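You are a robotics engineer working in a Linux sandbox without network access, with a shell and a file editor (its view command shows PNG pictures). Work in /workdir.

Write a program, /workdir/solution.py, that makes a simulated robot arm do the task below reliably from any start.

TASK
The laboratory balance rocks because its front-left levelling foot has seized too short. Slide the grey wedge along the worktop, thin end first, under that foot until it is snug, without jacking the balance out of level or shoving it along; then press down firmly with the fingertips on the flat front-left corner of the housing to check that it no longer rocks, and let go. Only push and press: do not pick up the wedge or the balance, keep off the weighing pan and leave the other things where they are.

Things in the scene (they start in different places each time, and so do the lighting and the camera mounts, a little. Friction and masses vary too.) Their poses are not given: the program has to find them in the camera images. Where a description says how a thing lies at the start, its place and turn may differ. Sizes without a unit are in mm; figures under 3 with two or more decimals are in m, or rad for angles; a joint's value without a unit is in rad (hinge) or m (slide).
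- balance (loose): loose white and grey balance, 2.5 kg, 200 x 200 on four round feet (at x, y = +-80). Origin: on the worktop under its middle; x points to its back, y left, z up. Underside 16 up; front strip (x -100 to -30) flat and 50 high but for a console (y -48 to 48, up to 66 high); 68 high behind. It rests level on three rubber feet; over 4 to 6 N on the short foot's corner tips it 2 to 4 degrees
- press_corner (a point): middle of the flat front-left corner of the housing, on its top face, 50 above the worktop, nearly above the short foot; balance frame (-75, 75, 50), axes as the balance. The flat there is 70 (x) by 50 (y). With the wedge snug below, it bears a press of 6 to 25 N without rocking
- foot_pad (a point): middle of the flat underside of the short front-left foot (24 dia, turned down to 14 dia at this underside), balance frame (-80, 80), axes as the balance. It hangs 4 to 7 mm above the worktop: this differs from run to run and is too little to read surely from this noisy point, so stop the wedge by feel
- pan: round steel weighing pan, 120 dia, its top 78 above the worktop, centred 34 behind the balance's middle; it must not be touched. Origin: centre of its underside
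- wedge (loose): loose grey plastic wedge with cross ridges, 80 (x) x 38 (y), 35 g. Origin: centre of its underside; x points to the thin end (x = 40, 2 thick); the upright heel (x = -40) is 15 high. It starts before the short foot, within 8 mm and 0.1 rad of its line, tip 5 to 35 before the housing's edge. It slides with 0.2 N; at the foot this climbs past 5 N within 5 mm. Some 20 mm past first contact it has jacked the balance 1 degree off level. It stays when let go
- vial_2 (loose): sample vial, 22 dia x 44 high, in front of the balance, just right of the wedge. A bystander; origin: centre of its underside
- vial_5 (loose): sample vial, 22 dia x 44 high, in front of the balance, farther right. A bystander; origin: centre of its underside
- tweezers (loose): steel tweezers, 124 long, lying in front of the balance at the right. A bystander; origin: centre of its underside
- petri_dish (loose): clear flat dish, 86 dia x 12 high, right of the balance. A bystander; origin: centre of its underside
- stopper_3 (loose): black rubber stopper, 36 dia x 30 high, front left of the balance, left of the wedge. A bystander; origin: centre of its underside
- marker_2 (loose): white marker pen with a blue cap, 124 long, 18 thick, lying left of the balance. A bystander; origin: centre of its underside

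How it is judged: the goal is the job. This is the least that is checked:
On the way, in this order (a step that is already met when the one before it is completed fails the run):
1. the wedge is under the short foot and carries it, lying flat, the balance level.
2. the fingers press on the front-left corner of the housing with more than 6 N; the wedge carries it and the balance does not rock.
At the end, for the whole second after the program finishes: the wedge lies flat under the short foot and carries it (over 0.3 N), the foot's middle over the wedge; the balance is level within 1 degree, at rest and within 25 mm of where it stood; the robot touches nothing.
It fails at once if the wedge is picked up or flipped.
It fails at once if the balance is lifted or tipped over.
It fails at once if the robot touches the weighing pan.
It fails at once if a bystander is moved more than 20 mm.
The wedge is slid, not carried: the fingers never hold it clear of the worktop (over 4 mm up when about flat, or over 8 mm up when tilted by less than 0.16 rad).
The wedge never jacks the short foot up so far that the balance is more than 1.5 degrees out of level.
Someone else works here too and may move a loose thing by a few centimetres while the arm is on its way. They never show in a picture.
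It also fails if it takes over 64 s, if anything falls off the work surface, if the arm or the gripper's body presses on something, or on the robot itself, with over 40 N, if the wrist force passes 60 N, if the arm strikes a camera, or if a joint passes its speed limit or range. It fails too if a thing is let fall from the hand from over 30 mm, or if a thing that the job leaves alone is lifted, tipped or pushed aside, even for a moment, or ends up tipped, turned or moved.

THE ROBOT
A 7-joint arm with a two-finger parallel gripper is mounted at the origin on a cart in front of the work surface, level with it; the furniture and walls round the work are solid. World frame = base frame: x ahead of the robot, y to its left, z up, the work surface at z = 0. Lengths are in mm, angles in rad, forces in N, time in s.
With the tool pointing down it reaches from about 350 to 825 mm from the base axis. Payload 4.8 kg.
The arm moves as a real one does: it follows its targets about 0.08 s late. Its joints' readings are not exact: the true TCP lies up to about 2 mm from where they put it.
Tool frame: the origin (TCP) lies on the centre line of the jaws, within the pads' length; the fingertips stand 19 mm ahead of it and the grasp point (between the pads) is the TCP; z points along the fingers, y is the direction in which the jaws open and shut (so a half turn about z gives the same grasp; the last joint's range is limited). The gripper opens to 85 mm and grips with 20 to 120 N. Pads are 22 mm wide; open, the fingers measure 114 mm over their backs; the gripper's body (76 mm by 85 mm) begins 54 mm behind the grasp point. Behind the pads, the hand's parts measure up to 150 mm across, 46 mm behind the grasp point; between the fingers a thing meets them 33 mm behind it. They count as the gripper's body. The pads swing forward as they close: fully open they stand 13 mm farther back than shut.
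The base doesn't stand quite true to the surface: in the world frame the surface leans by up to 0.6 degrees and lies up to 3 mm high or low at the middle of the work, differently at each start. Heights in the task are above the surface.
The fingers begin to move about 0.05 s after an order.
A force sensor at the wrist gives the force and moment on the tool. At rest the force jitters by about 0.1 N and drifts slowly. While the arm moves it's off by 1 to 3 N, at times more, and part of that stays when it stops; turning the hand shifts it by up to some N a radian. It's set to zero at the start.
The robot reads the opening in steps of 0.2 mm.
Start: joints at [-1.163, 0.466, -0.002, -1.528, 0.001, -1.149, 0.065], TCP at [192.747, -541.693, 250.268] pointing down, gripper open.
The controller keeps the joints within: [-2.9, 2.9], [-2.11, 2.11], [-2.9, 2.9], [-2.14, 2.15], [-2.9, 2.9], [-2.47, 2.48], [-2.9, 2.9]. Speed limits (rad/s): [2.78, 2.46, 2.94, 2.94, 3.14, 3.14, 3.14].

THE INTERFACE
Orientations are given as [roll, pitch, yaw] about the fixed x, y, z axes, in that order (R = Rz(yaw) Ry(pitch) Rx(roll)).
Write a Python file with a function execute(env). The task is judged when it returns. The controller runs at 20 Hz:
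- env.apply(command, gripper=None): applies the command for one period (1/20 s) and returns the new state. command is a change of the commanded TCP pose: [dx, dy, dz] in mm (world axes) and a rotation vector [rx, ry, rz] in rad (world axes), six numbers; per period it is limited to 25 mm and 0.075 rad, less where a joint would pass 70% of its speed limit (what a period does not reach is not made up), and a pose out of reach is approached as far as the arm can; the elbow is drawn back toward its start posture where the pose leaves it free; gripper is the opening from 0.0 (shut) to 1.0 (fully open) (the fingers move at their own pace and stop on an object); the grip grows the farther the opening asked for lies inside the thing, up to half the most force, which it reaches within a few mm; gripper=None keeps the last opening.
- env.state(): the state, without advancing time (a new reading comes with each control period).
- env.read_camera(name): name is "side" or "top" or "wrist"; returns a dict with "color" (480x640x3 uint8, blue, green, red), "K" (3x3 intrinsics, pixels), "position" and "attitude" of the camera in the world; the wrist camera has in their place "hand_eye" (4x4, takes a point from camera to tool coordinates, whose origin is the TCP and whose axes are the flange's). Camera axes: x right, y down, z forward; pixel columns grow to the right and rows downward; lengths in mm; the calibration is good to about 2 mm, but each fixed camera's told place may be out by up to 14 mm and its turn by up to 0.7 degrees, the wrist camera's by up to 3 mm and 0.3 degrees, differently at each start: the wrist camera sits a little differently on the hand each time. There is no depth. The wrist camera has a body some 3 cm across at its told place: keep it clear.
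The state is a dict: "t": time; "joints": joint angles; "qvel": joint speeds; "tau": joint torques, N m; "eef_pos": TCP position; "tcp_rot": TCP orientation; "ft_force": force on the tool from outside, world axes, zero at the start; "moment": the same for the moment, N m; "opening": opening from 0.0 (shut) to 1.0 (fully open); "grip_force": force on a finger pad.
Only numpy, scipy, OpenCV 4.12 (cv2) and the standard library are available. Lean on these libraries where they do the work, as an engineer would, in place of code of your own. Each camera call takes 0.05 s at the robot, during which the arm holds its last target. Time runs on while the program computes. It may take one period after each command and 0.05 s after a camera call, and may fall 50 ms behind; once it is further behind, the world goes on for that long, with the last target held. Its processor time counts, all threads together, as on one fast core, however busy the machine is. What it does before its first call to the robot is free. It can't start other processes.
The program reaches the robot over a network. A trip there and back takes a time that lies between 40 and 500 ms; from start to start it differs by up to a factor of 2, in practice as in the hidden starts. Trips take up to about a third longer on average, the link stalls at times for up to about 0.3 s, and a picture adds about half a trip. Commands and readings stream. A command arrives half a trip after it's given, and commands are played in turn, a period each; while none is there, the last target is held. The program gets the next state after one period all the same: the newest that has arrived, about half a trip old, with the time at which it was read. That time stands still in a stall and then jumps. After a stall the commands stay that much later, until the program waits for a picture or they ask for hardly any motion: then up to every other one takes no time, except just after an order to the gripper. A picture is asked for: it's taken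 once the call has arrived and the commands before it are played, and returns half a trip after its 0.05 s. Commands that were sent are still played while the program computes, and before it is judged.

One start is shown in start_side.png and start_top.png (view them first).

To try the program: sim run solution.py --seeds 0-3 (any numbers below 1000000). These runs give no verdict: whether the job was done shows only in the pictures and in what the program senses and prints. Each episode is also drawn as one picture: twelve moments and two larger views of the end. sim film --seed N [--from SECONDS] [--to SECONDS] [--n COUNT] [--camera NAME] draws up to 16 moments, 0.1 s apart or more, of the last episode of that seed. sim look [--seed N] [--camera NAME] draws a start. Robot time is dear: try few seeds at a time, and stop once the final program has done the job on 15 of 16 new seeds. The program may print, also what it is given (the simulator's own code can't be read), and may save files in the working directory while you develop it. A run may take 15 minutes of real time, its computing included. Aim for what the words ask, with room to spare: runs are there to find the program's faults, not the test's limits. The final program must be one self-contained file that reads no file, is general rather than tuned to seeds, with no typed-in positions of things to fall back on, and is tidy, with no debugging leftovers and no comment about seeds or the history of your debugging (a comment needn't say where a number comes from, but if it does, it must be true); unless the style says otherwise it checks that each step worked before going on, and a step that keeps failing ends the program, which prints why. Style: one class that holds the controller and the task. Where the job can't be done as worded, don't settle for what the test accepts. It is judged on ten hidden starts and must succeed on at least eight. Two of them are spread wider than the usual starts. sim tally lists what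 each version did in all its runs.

View /workdir/start_side.png

View /workdir/start_top.png

```bash
cd /workdir; ls -la; sim --help; python3 -V; nproc
```

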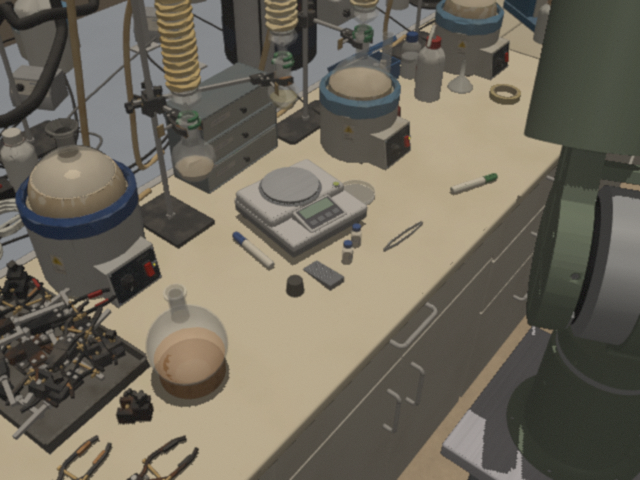

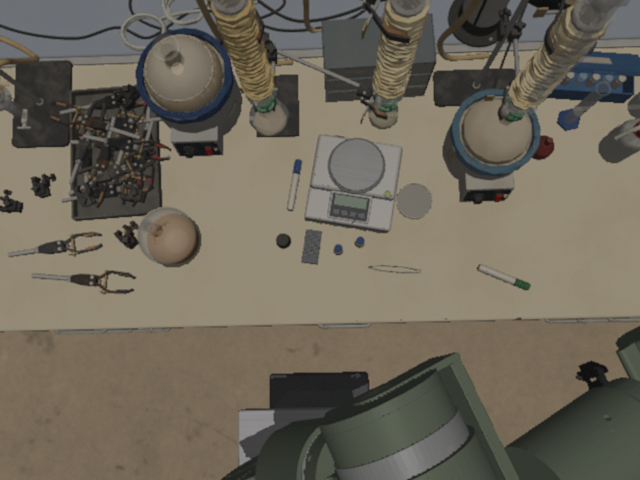

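```text
total 828
drwxr-xr-x  3 agent agent   4096 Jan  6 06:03 .
drwxr-xr-x 23 root  root    4096 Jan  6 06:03 ..
drwxr-xr-x  2 agent agent   4096 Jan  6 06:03 pics
-rw-r--r--  1 agent agent 451688 Jan  1  1970 start_side.png
-rw-r--r--  1 agent agent 378556 Jan  1  1970 start_top.png
usage: sim [-h] {run,look,film,tally} ...

positional arguments:
  {run,look,film,tally}

options:
  -h, --help            show this help message and exit
Python 3.13.15
4
```

```bash
cd /workdir; sim run --help; sim look --help; sim film --help; sim tally --help; ls pics
cat > probe.py <<'E'
import numpy as np, cv2, pickle
def execute(env):
    s=env.state(); print(s)
    d={}
    for n in ["top","side","wrist"]:
        c=env.read_camera(n); d[n]=c
        print(n,{k:v for k,v in c.items() if k!='color'}, env.state()['t'])
    import os
    print(os.getcwd(), [a for a in dir(env) if not a.startswith('_')])
    i=0
    while os.path.exists(f'/workdir/data/start{i}.pkl'): i+=1
    pickle.dump(d,open(f'/workdir/data/start{i}.pkl','wb'))
    for k in range(10):
        s=env.apply([0,0,2,0,0,0]); print(s['t'],s['eef_pos'],s['ft_force'])
E
mkdir -p data; sim run probe.py --seeds 0
```

```text
usage: sim run [-h] [--seeds SEEDS] [--film] program

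positional arguments:
  program

options:
  -h, --help     show this help message and exit
  --seeds SEEDS
  --film
usage: sim look [-h] [--seed SEED] [--camera CAMERA]

options:
  -h, --help       show this help message and exit
  --seed SEED
  --camera CAMERA
usage: sim film [-h] [--seed SEED] [--from START] [--to STOP] [--n N]
                [--camera CAMERA]

options:
  -h, --help       show this help message and exit
  --seed SEED
  --from START
  --to STOP
  --n N
  --camera CAMERA
usage: sim tally [-h] [program]

positional arguments:
  program

options:
  -h, --help  show this help message and exit
seed 0: ran (2.44 s)
  peaks (forces smoothed over 0.04 s; joint_speed as a share of its limit): {'wrist_N': 0.41, 'joint_speed': 0.04}
  printed:
    {'t': 0.0, 'joints': array([-1.16260056e+00,  4.66216512e-01, -1.51943749e-03, -1.52819005e+00,
            8.62601614e-04, -1.14871133e+00,  6.46076566e-02]), 'qvel': array([-1.44349483e-03, -6.52196531e-04, -1.19316740e-03, -7.87814903e-05,
            9.64414543e-04,  2.01469729e-03,  1.32082037e-04]), 'tau': array([-2.65162204e-01, -7.34115524e+01, -4.61382612e+00,  3.81466232e+01,
           -1.24405128e+00,  1.45919618e-02,  1.08993095e-02]), 'eef_pos': array([ 192.64043701, -541.28417831,  249.59583614]), 'tcp_rot': array([-3.14158789e+00,  1.52816576e-03, -1.22888197e+00]), 'ft_force': array([0., 0., 0.]), 'moment': array([-0.00168961, -0.0010929 , -0.00254144]), 'grip_force': 0.0, 'opening': 1.0002810304449647}
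    top {'K': array([[589.44127336,   0.        , 321.91948782],
           [  0.        , 589.44127336, 245.90989527],
           [  0.        ,   0.        ,   1.        ]]), 'position': array([ 342.50273523,  -41.03881516, 1378.94279798]), 'attitude': array([-2.99159482,  0.00405827, -1.57386093])} 0.1417
    side {'K': array([[690.1155328 ,   0.        , 323.61451052],
           [  0.        , 690.1155328 , 242.42328525],
           [  0.        ,   0.        ,   1.        ]]), 'position': array([-66.66640043, 758.59975158, 934.22543146]), 'attitude': array([-2.28415721,  0.01189549, -2.53709322])} 0.375
    wrist {'K': array([[331.69394371,   0.        , 314.94407389],
           [  0.        , 331.69394371, 238.94557304],
           [  0.        ,   0.        ,   1.        ]]), 'hand_eye': array([[-5.91119352e-04, -9.61452749e-01, -2.74969567e-01,
             6.95523653e+01],
           [ 9.99999768e-01, -6.61724809e-04,  1.64010594e-04,
            -2.45417376e+01],
           [-3.39642620e-04, -2.74969406e-01,  9.61452916e-01,
            -1.23794119e+02],
           [ 0.00000000e+00,  0.00000000e+00,  0.00000000e+00,
             1.00000000e+00]])} 0.55
    /workdir ['IKError', 'apply', 'read_camera', 'state']
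    0.6 [ 192.63950843 -541.28815528  249.59600763] [-0.02123211 -0.18587615  0.05160499]
    0.65 [ 192.63356362 -541.28676369  249.5974002 ] [-0.02704776 -0.00391956  0.12329874]
    0.6917 [ 192.64498461 -541.2881444   249.59665286] [-0.17085192 -0.03758136  0.08740914]
    0.75 [ 192.66624694 -541.35678607  249.71430947] [ 0.0582091  -0.45042154  0.13856723]
    0.8 [ 192.46984556 -540.90025037  250.46679659] [-0.47401758  0.480878   -0.37688912]
    0.85 [ 192.39216929 -540.70086507  252.07740701] [ 0.0641939  -0.31046839 -0.18360498]
    0.8917 [ 192.49354295 -540.93207536  253.95861281] [-0.23940085 -0.29238374 -0.92263043]
    0.95 [ 192.66583142 -541.34657221  257.10433611] [-0.37187102 -0.70270001 -0.59271402]
    1.0 [ 192.7772372  -541.57222781  259.99977977] [ 0.15017111  0.26188281 -0.82716923]
    1.05 [ 192.81322877 -541.66090478  262.88448237] [-0.28051828  0.08056321 -0.16673998]
seed 0 drawn, picture: /workdir/pics/film_1_0.png
1 run
```

```bash
cd /workdir; for s in 1 2 3 4 5 6 7 8; do sim look --seed $s --camera top; done; ls pics data; python3 -c "
import pickle,cv2
d=pickle.load(open('data/start0.pkl','rb'))
cv2.imwrite('pics/w0.png',d['wrist']['color'])
cv2.imwrite('pics/t0.png',cv2.resize(d['top']['color'][100:300,240:460],None,fx=4,fy=4,interpolation=cv2.INTER_CUBIC))
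"
```

View /workdir/pics/film_1_0.png

View /workdir/pics/t0.png

View /workdir/pics/w0.png

```text
picture: /workdir/pics/look_1.png
picture: /workdir/pics/look_2.png
picture: /workdir/pics/look_3.png
picture: /workdir/pics/look_4.png
picture: /workdir/pics/look_5.png
picture: /workdir/pics/look_6.png
picture: /workdir/pics/look_7.png
picture: /workdir/pics/look_8.png
data:
start0.pkl

pics:
film_1_0.png
look_1.png
look_2.png
look_3.png
look_4.png
look_5.png
look_6.png
look_7.png
look_8.png
```

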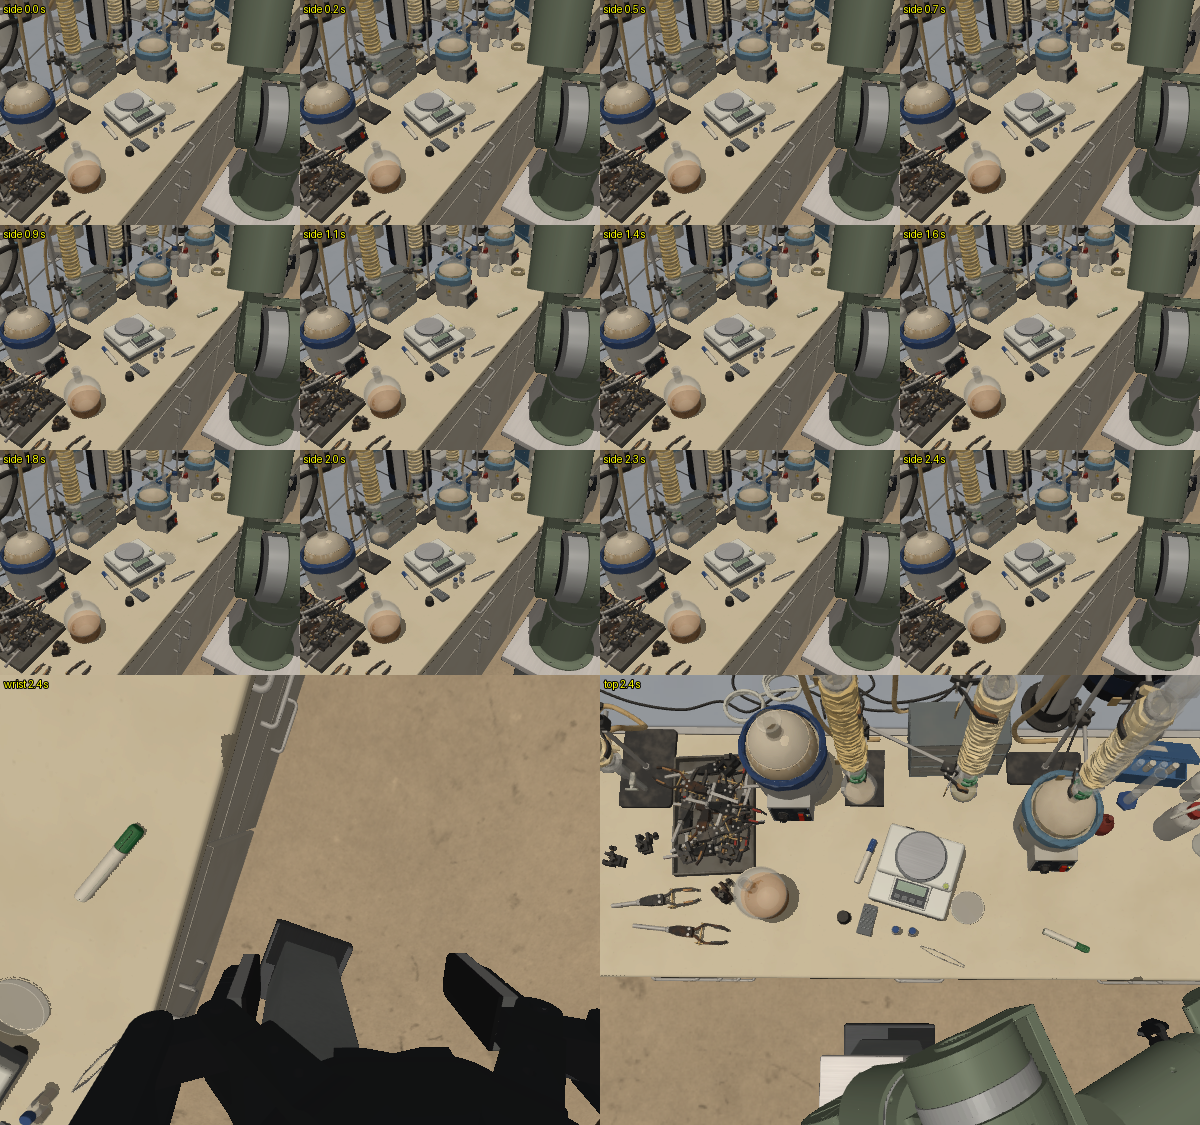

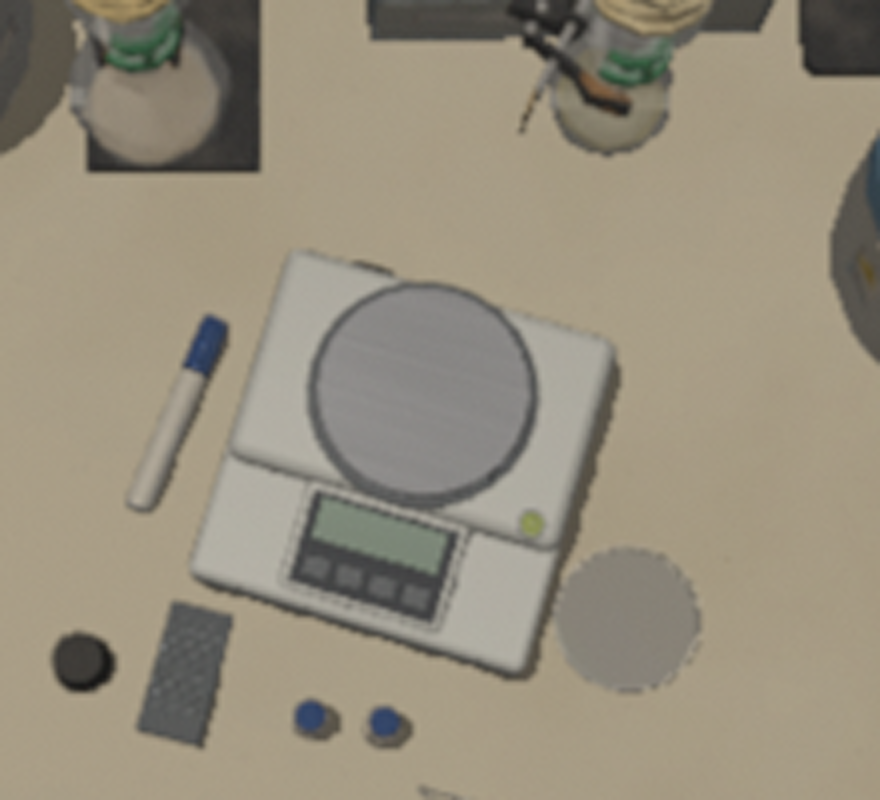

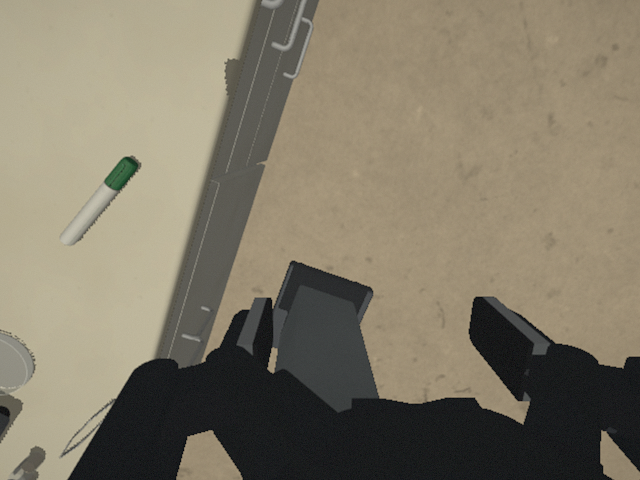

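```bash
cd /workdir; python3 -c "
import cv2,numpy as np
ims=[cv2.imread(f'pics/look_{i}.png') for i in range(1,9)]
print(ims[0].shape)
ims=[cv2.resize(i[60:340,180:520],None,fx=1.4,fy=1.4) for i in ims]
cv2.imwrite('pics/m.png',np.vstack([np.hstack(ims[:4]),np.hstack(ims[4:])]))
"
```

View /workdir/pics/m.png

```text
(480, 640, 3)
```

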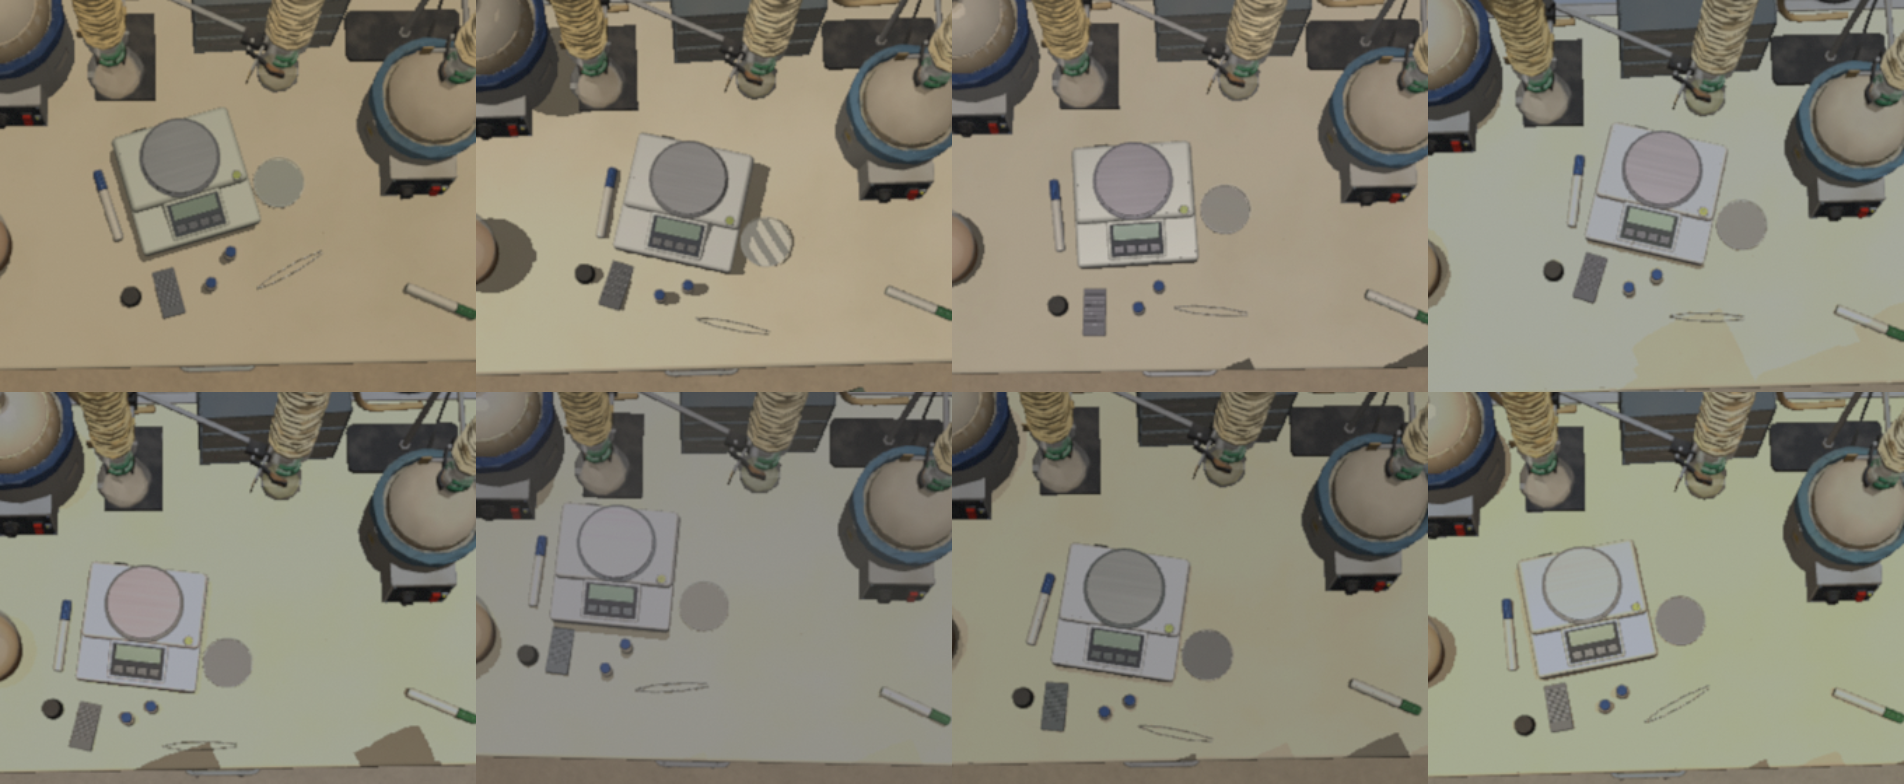

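```bash
cd /workdir; cat > probe.py <<'E'
import numpy as np, cv2, pickle, os, time
from scipy.spatial.transform import Rotation as Rot
def down(yaw): return Rot.from_euler('xyz',[np.pi,0,yaw])
def pan(c):
    g=cv2.cvtColor(c['color'],cv2.COLOR_BGR2GRAY)
    cs=cv2.HoughCircles(g,cv2.HOUGH_GRADIENT,1,20,param1=50,param2=15,minRadius=25,maxRadius=29)[0]
    R=Rot.from_euler('xyz',c['attitude']).as_matrix()
    for u,v,r in cs:
        d=R@np.linalg.inv(c['K'])@[u,v,1]; p=c['position']+d*(78-c['position'][2])/d[2]
        if 500<p[0]<800 and abs(p[1])<220: return p
def execute(env):
    s=env.state(); pos=s['eef_pos'].copy(); rot=Rot.from_euler('xyz',s['tcp_rot'])
    D=[]
    def shot(n):
        c=env.read_camera(n); c['state']=env.state(); c['name']=n; D.append(c); return c
    def go(p,yaw,v=300):
        nonlocal pos,rot
        d=np.array(p)-pos; r=(down(yaw)*rot.inv()).as_rotvec()
        n=int(max(np.linalg.norm(d)/v,np.linalg.norm(r)/0.7,0.4)*1.57*20)
        u=np.diff((1-np.cos(np.linspace(0,np.pi,n+1)))/2)
        for k in u: env.apply(np.r_[d*k,r*k],gripper=0.12)
        pos=np.array(p,float); rot=down(yaw)
        for k in range(14): s=env.apply(np.zeros(6))
        print(round(s['t'],2),(s['eef_pos']-pos).round(2),s['ft_force'].round(2),s['joints'].round(2))
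    p=pan(shot('top')); shot('side'); print(p)
    go([p[0]-230,p[1]+50,200],0); shot('wrist'); shot('top')
    go([p[0]-230,p[1]+70,120],0); shot('wrist'); shot('top'); shot('side')
    go([p[0]-130,p[1]+30,150],0); shot('wrist')
    i=0
    while os.path.exists(f'/workdir/data/p{i}.pkl'): i+=1
    pickle.dump(D,open(f'/workdir/data/p{i}.pkl','wb')); print('saved',i)
E
sim run probe.py --seeds 0-3
python3 -c "
import pickle,cv2,numpy as np
rows=[]
for i in range(4):
    D=pickle.load(open(f'data/p{i}.pkl','rb'))
    rows.append(np.hstack([c['color'] for c in D if c['name']=='wrist']))
cv2.imwrite('pics/m.png',np.vstack(rows))
"
```

View /workdir/pics/m.png

```text
seed 0: ran (8.97 s)
  peaks (forces smoothed over 0.04 s; joint_speed as a share of its limit): {'wrist_N': 1.5, 'joint_speed': 0.27}
  printed:
    [649.57939628 -89.98910212  78.        ]
    3.92 [ 0.6  -0.85  0.8 ] [-0.78 -0.14 -0.59] [-0.09  0.21  0.1  -2.04 -0.03 -0.89  0.02]
    5.59 [-0.56 -0.48  2.71] [-1.18 -0.01 -0.07] [ 0.06  0.37 -0.02 -2.09  0.01 -0.68  0.03]
    7.43 [ 2.02 -0.89  2.62] [-0.57 -0.23 -0.3 ] [-0.03  0.49 -0.01 -1.78  0.01 -0.87 -0.05]
    saved 1
seed 1: ran (9.47 s)
  peaks (forces smoothed over 0.04 s; joint_speed as a share of its limit): {'wrist_N': 1.55, 'joint_speed': 0.26}
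  printed:
    [664.30688431 -15.95387334  78.        ]
    4.3 [ 0.57 -0.69  0.62] [ 0.02  0.81 -0.05] [ 0.07  0.23  0.11 -2.01 -0.03 -0.9   0.2 ]
    6.0 [-1.13 -0.73  2.54] [-0.63  0.18  0.26] [ 0.2   0.39  0.01 -2.06 -0.   -0.7   0.21]
    7.92 [ 1.71 -0.6   2.3 ] [-0.03  0.32  0.03] [ 0.09  0.5   0.01 -1.76 -0.   -0.88  0.1 ]
    saved 2
seed 2: ran (9.12 s)
  peaks (forces smoothed over 0.04 s; joint_speed as a share of its limit): {'wrist_N': 1.49, 'joint_speed': 0.27}
  printed:
    [658.77465443 -72.89232126  78.        ]
    3.99 [ 0.68 -0.78  0.75] [0.15 0.08 0.06] [-0.06  0.22  0.11 -2.03 -0.03 -0.89  0.07]
    5.67 [-1.23 -0.59  2.46] [ 0.07 -0.14  0.02] [ 0.08  0.37 -0.   -2.08  0.   -0.69  0.08]
    7.58 [ 1.92 -0.9   2.62] [ 0.05  0.02 -0.07] [-0.01  0.49  0.   -1.77 -0.   -0.87 -0.01]
    saved 3
seed 3: ran (8.95 s)
  peaks (forces smoothed over 0.04 s; joint_speed as a share of its limit): {'wrist_N': 1.56, 'joint_speed': 0.28}
  printed:
    [648.5064603  -25.81035278  78.        ]
    4.1 [ 0.69 -0.67  0.56] [-0.54  0.08 -0.18] [ 0.09  0.21  0.07 -2.04 -0.02 -0.89  0.17]
    5.69 [-0.44 -0.54  2.72] [-0.08 -0.05 -0.16] [ 0.22  0.37 -0.03 -2.09  0.02 -0.68  0.18]
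    7.43 [ 1.92 -0.15  2.35] [-0.17 -0.03 -0.81] [ 0.1   0.48 -0.02 -1.79  0.01 -0.86  0.07]
    saved 0
seed 0 drawn, picture: /workdir/pics/film_5_0.png
seed 1 drawn, picture: /workdir/pics/film_5_1.png
seed 2 drawn, picture: /workdir/pics/film_5_2.png
seed 3 drawn, picture: /workdir/pics/film_5_3.png
4 run
```

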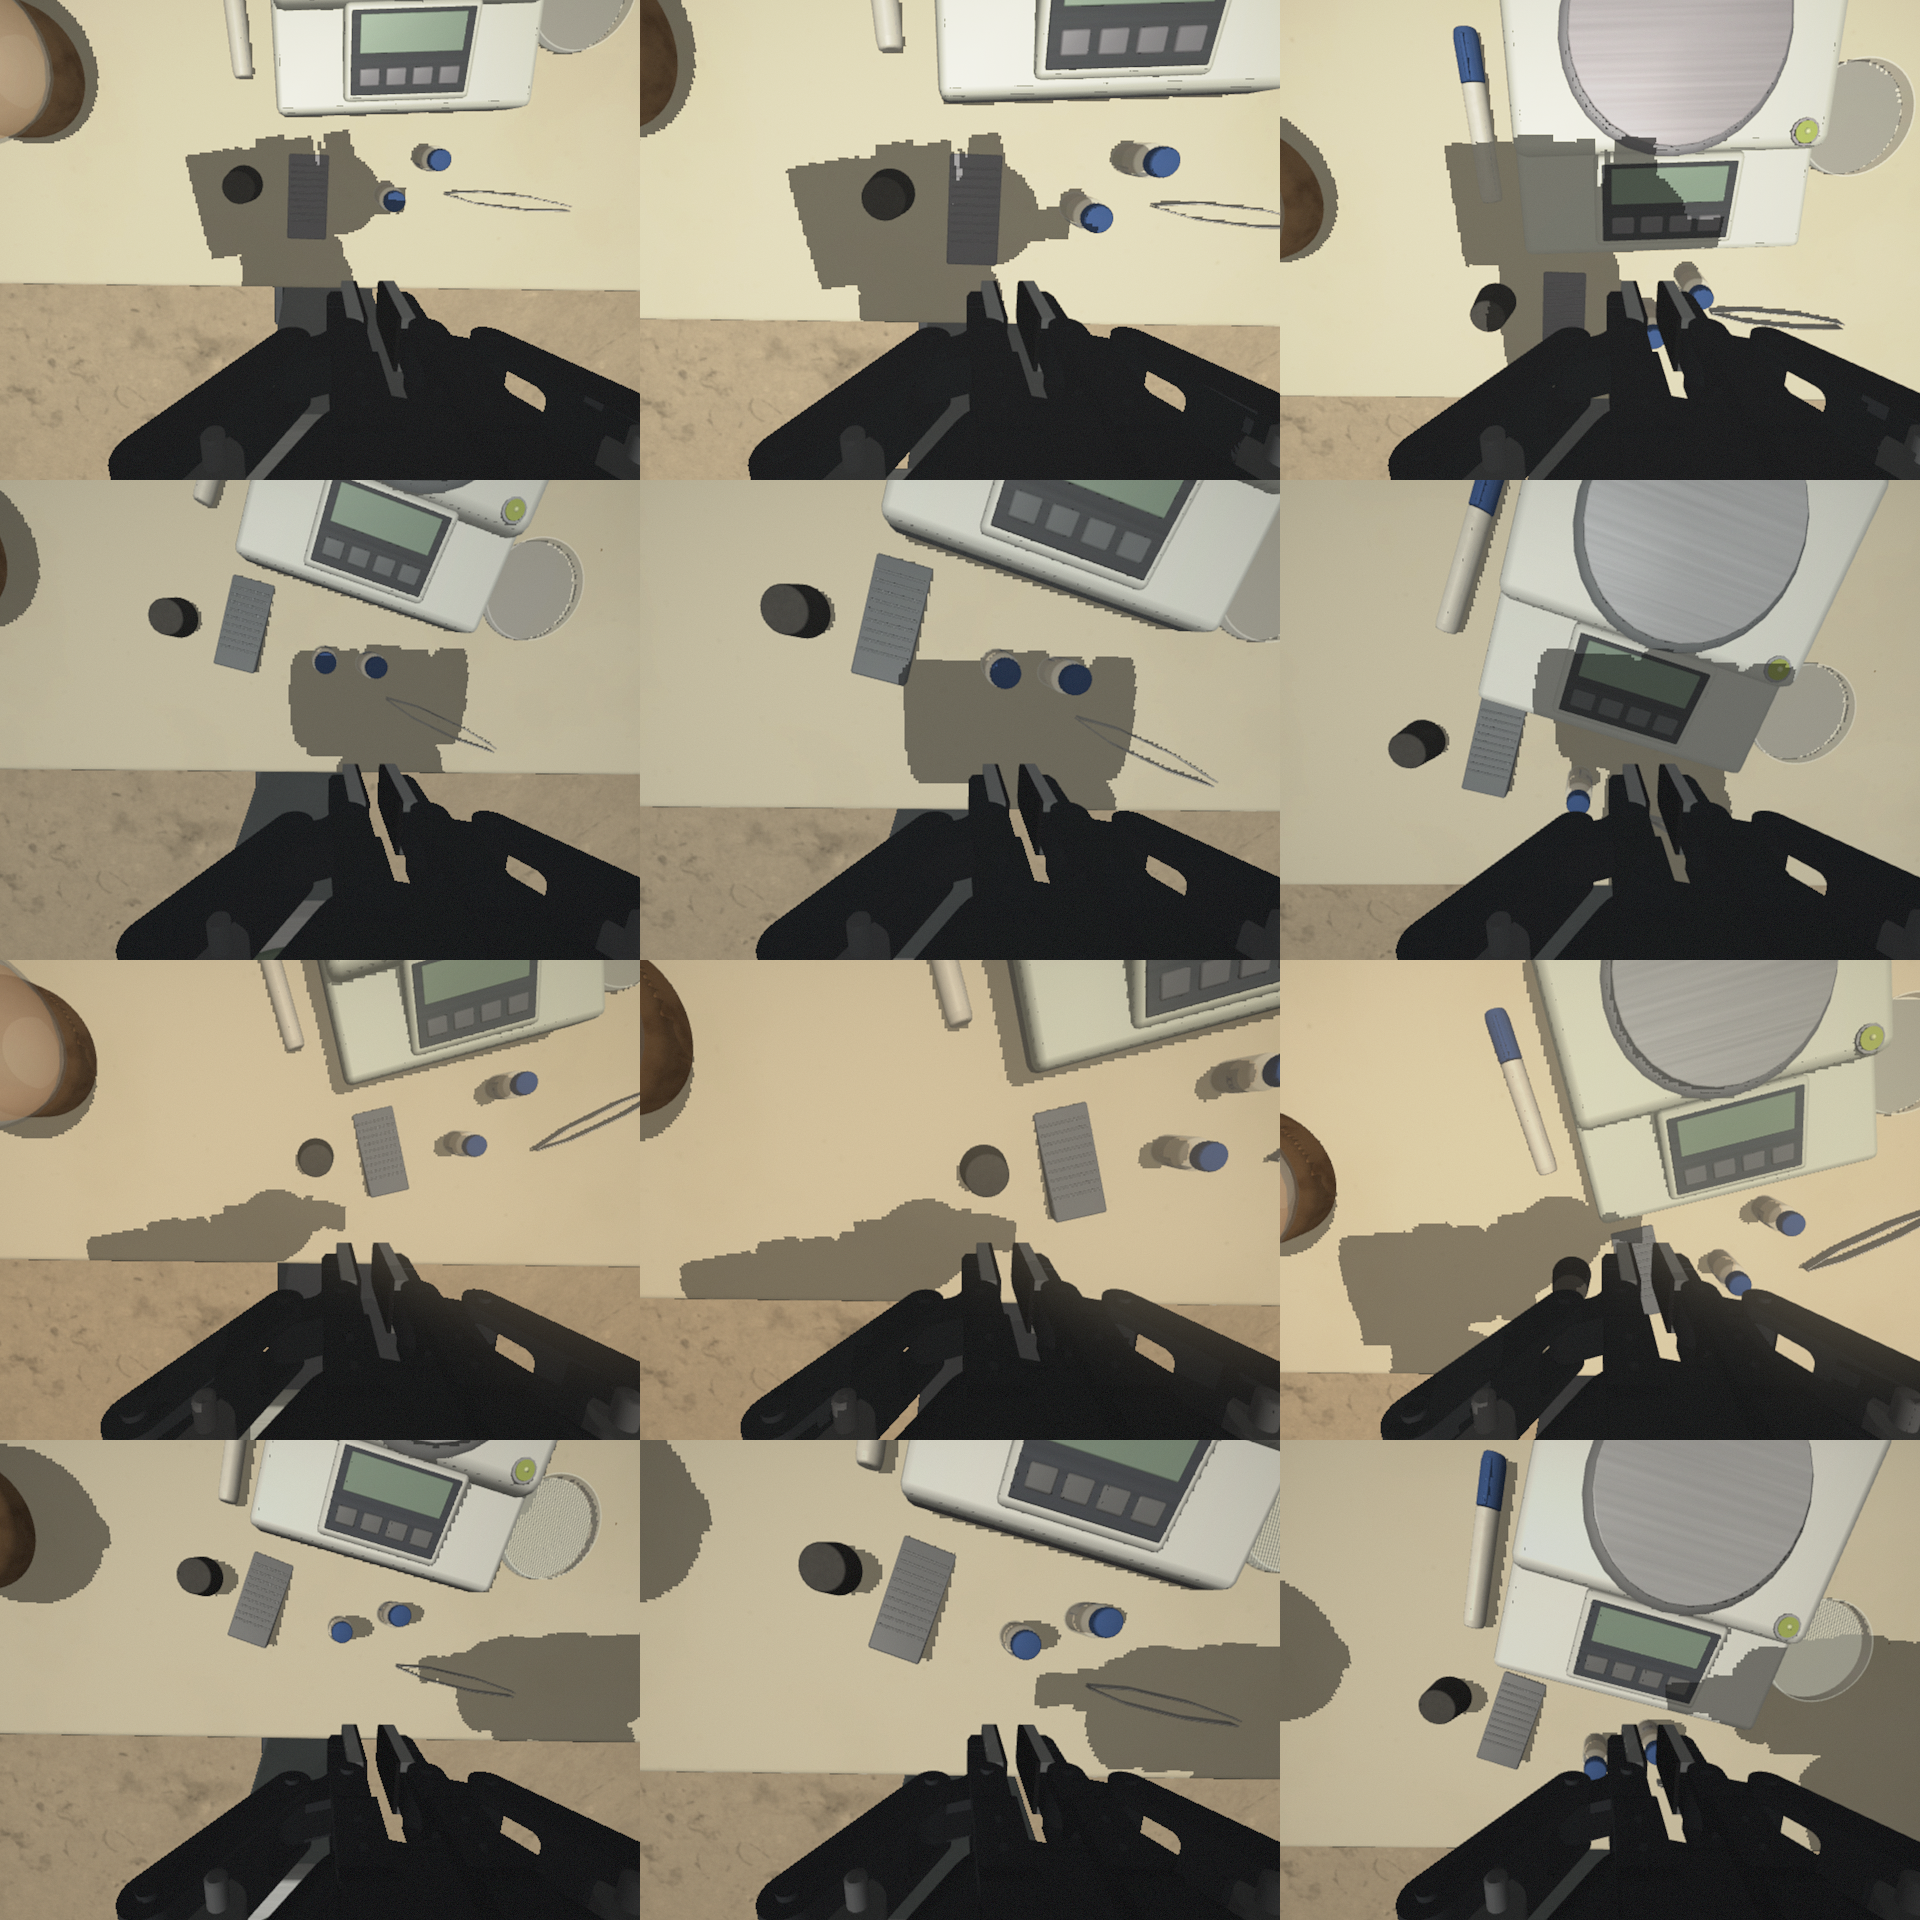

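```bash
cd /workdir; python3 -c "
import pickle,cv2,numpy as np
D=pickle.load(open('data/p3.pkl','rb'))
W=[c['color'] for c in D if c['name']=='wrist']
a=cv2.resize(W[1][0:240,200:640],None,fx=3,fy=3,interpolation=cv2.INTER_CUBIC)
b=cv2.resize(W[2][60:300,180:620],None,fx=3,fy=3,interpolation=cv2.INTER_CUBIC)
cv2.imwrite('pics/m.png',np.vstack([a,b]))
rows=[]
for i in range(4):
    D=pickle.load(open(f'data/p{i}.pkl','rb'))
    rows.append(np.hstack([c['color'] for c in D if c['name']!='wrist'][2:]))
cv2.imwrite('pics/m2.png',np.vstack(rows[:2]))
"
```

View /workdir/pics/m.png

View /workdir/pics/m2.png

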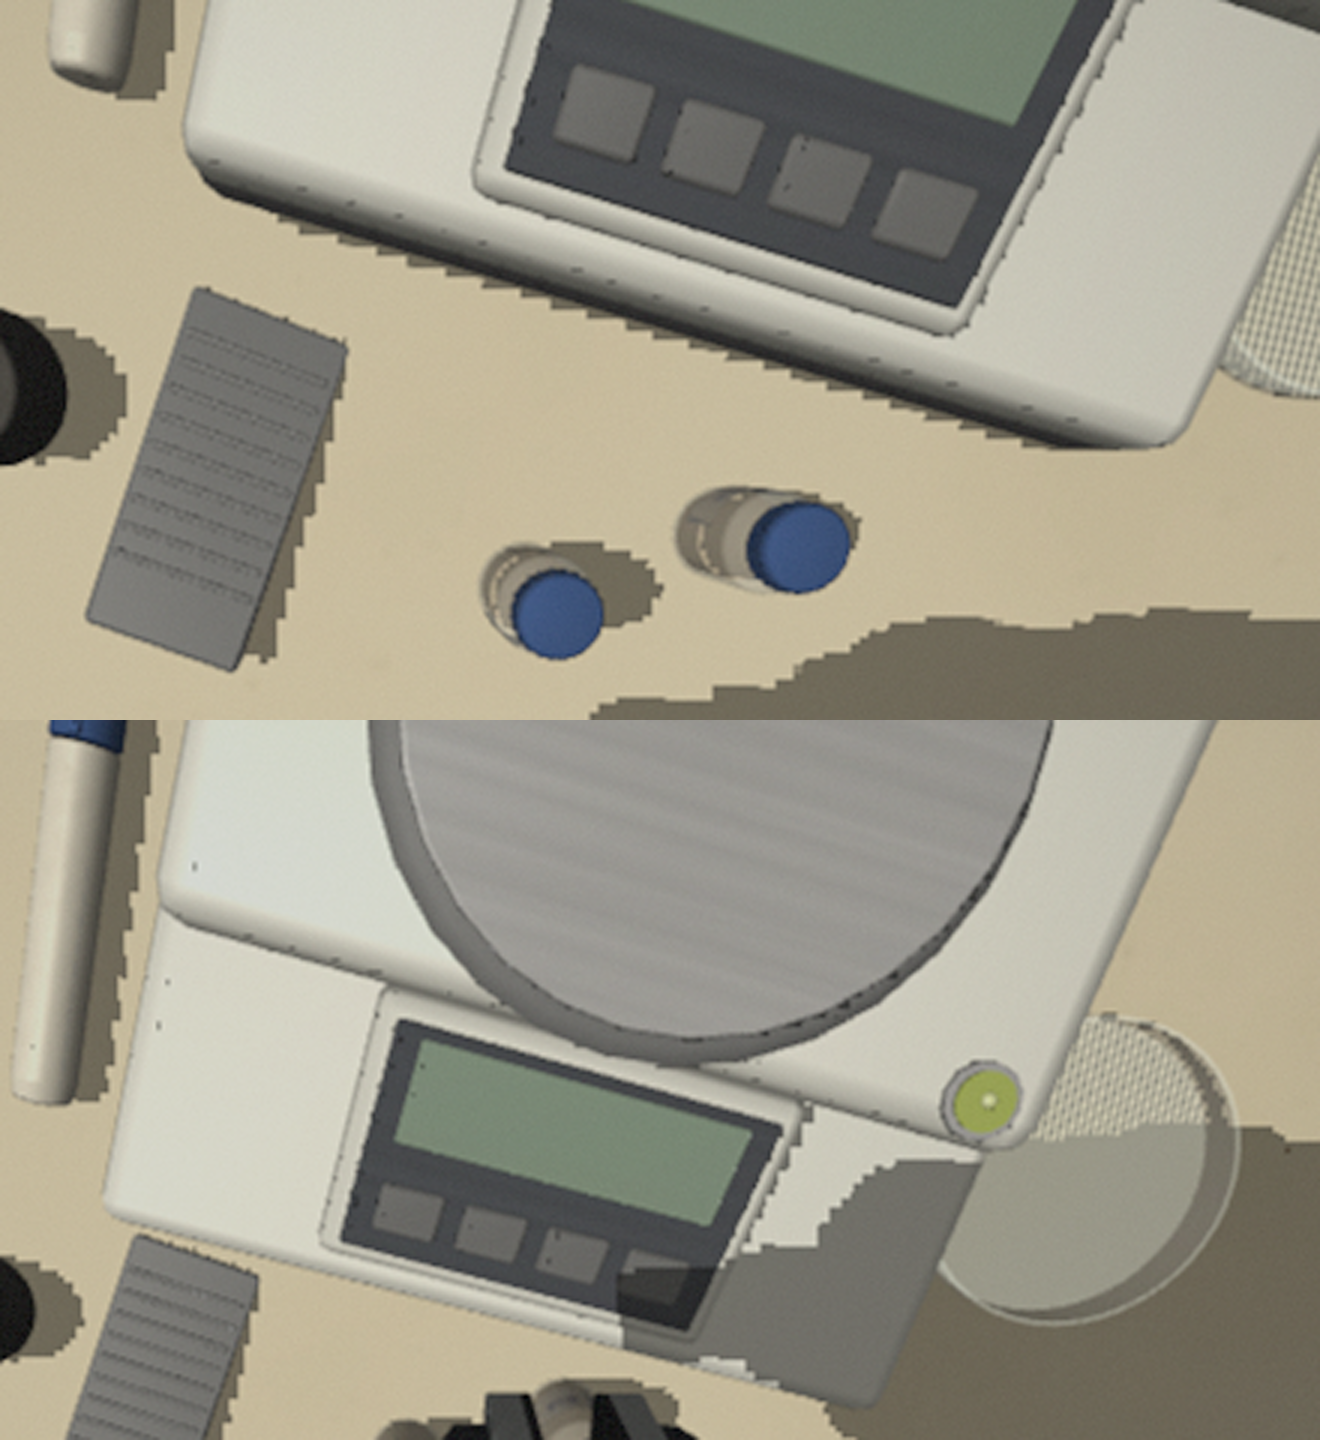

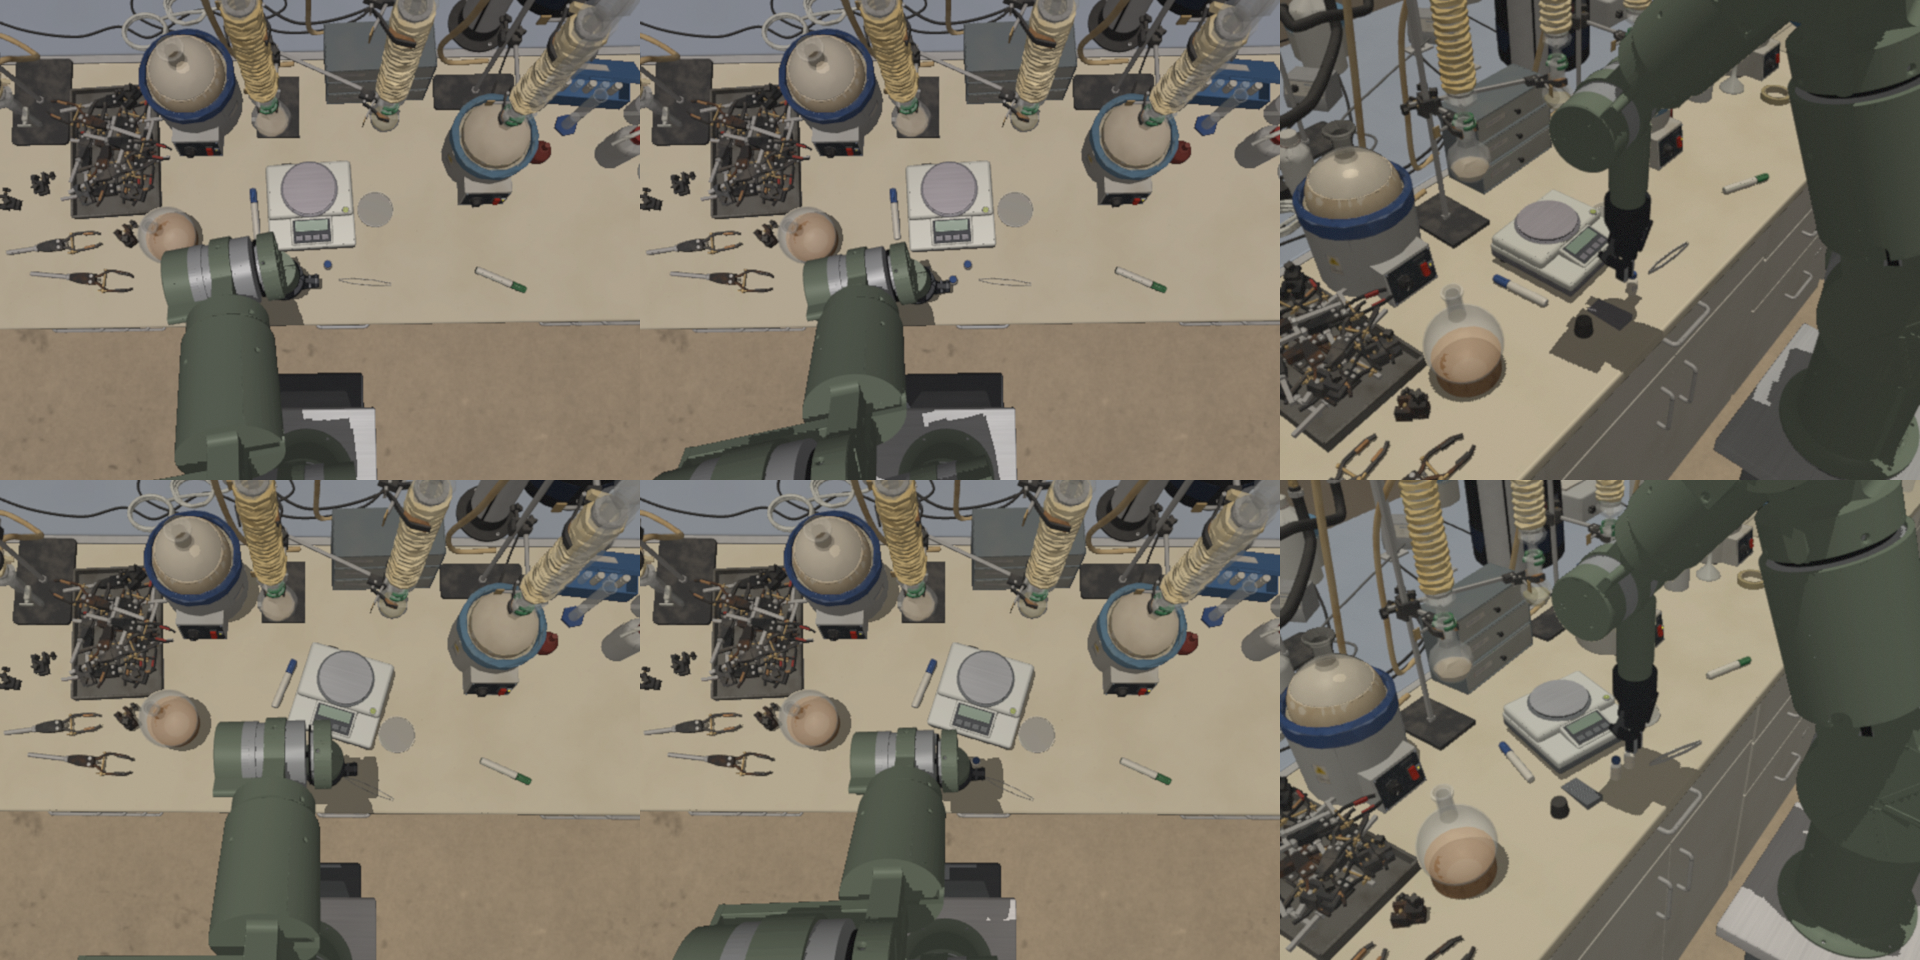

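```bash
cd /workdir; cat > tri.py <<'E'
import pickle,cv2,numpy as np
from scipy.spatial.transform import Rotation as Rot
np.set_printoptions(precision=1,suppress=True)
def cam(c):
    s=c['state'];R=Rot.from_euler('xyz',s['tcp_rot']).as_matrix()
    return R@c['hand_eye'][:3,:3], s['eef_pos']+R@c['hand_eye'][:3,3]
D=pickle.load(open('data/p3.pkl','rb'))
W=[c for c in D if c['name']=='wrist']
def ray(i,uv):
    R,p=cam(W[i]); d=R@np.linalg.inv(W[i]['K'])@[*uv,1]; return p,d/np.linalg.norm(d)
def tri(*rs):
    A=sum(np.eye(3)-np.outer(d,d) for p,d in rs); b=sum((np.eye(3)-np.outer(d,d))@p for p,d in rs); return np.linalg.solve(A,b)
v2=lambda u,v:ray(1,((u+.5)/3-.5+200,(v+.5)/3-.5))
v3=lambda u,v:ray(2,((u+.5)/3-.5+180,(v-720+.5)/3-.5+60))
FL=tri(v2(505,168),v3(340,1238));FR=tri(v2(957,308),v3(691,1331));DFR=tri(v2(1015,126),v3(710,1226))
print(FL,FR,DFR,np.linalg.norm(FL-FR))
print(tri(v2(196,287),v3(136,1235)),tri(v2(348,346),v3(259,1277)))
at=lambda r,z:r[0]+r[1]*(z-r[0][2])/r[1][2]
pts=np.array([at(v3(*q),78) for q in [(402,730),(430,870),(520,980),(690,1038),(850,1000),(985,880),(1048,730)]])
s=np.linalg.lstsq(np.c_[2*pts[:,:2],np.ones(len(pts))],(pts[:,:2]**2).sum(1),rcond=None)[0];print(s[:2],np.sqrt(s[2]+s[:2]@s[:2]))
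ey=(FL-FR);ey[2]=0;ey/=np.linalg.norm(ey);ex=np.array([ey[1],-ey[0],0]);B=np.c_[ex,ey,[0,0,1]];o=np.r_[s[:2],0]-34*ex
L=lambda p:B.T@(p-o)
print(o,np.arctan2(ex[1],ex[0]));print(L(FL),L(FR),L(DFR))
for z in (62,66):
  print(z,[L(at(v3(*q),z)) for q in [(398,1019),(784,1130),(421,1040),(752,1132),(394,1140)]])
print(L(at(v3(987,1101),70)))
print([L(at(v2(*q),58)) for q in [(576,65),(655,87),(634,163),(554,138),(903,168),(978,190),(945,260),(872,234)]])
E
python3 tri.py
```

```text
[540.9  -5.6  54.1] [518.2 -88.2  53.5] [545.4 -88.8  60.4] 85.66340414938026
[528.7  55.4   3.3] [516.2  21.2   3.1]
[646.4 -77.2] 58.969562496832864
[613.6 -68.2   0. ] -0.26841990295174817
[-86.7  41.   54.1] [-86.7 -44.7  53.5] [-60.3 -37.9  60.4]
62 [array([-35.2,  42.1,  62. ]), array([-35.4, -44.8,  62. ]), array([-38. ,  36.3,  62. ]), array([-37.7, -38.2,  62. ]), array([-60.1,  36.2,  62. ])]
66 [array([-35. ,  42.1,  66. ]), array([-35.3, -43.1,  66. ]), array([-37.8,  36.4,  66. ]), array([-37.5, -36.7,  66. ]), array([-59.4,  36.3,  66. ])]
[-18.2 -79.9  70. ]
[array([-70.3,  33.8,  58. ]), array([-69.8,  20.1,  58. ]), array([-81.4,  19.7,  58. ]), array([-81.4,  33.8,  58. ]), array([-70.1, -24.4,  58. ]), array([-69.8, -38. ,  58. ]), array([-81.4, -37.2,  58. ]), array([-80.9, -23.4,  58. ])]
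```

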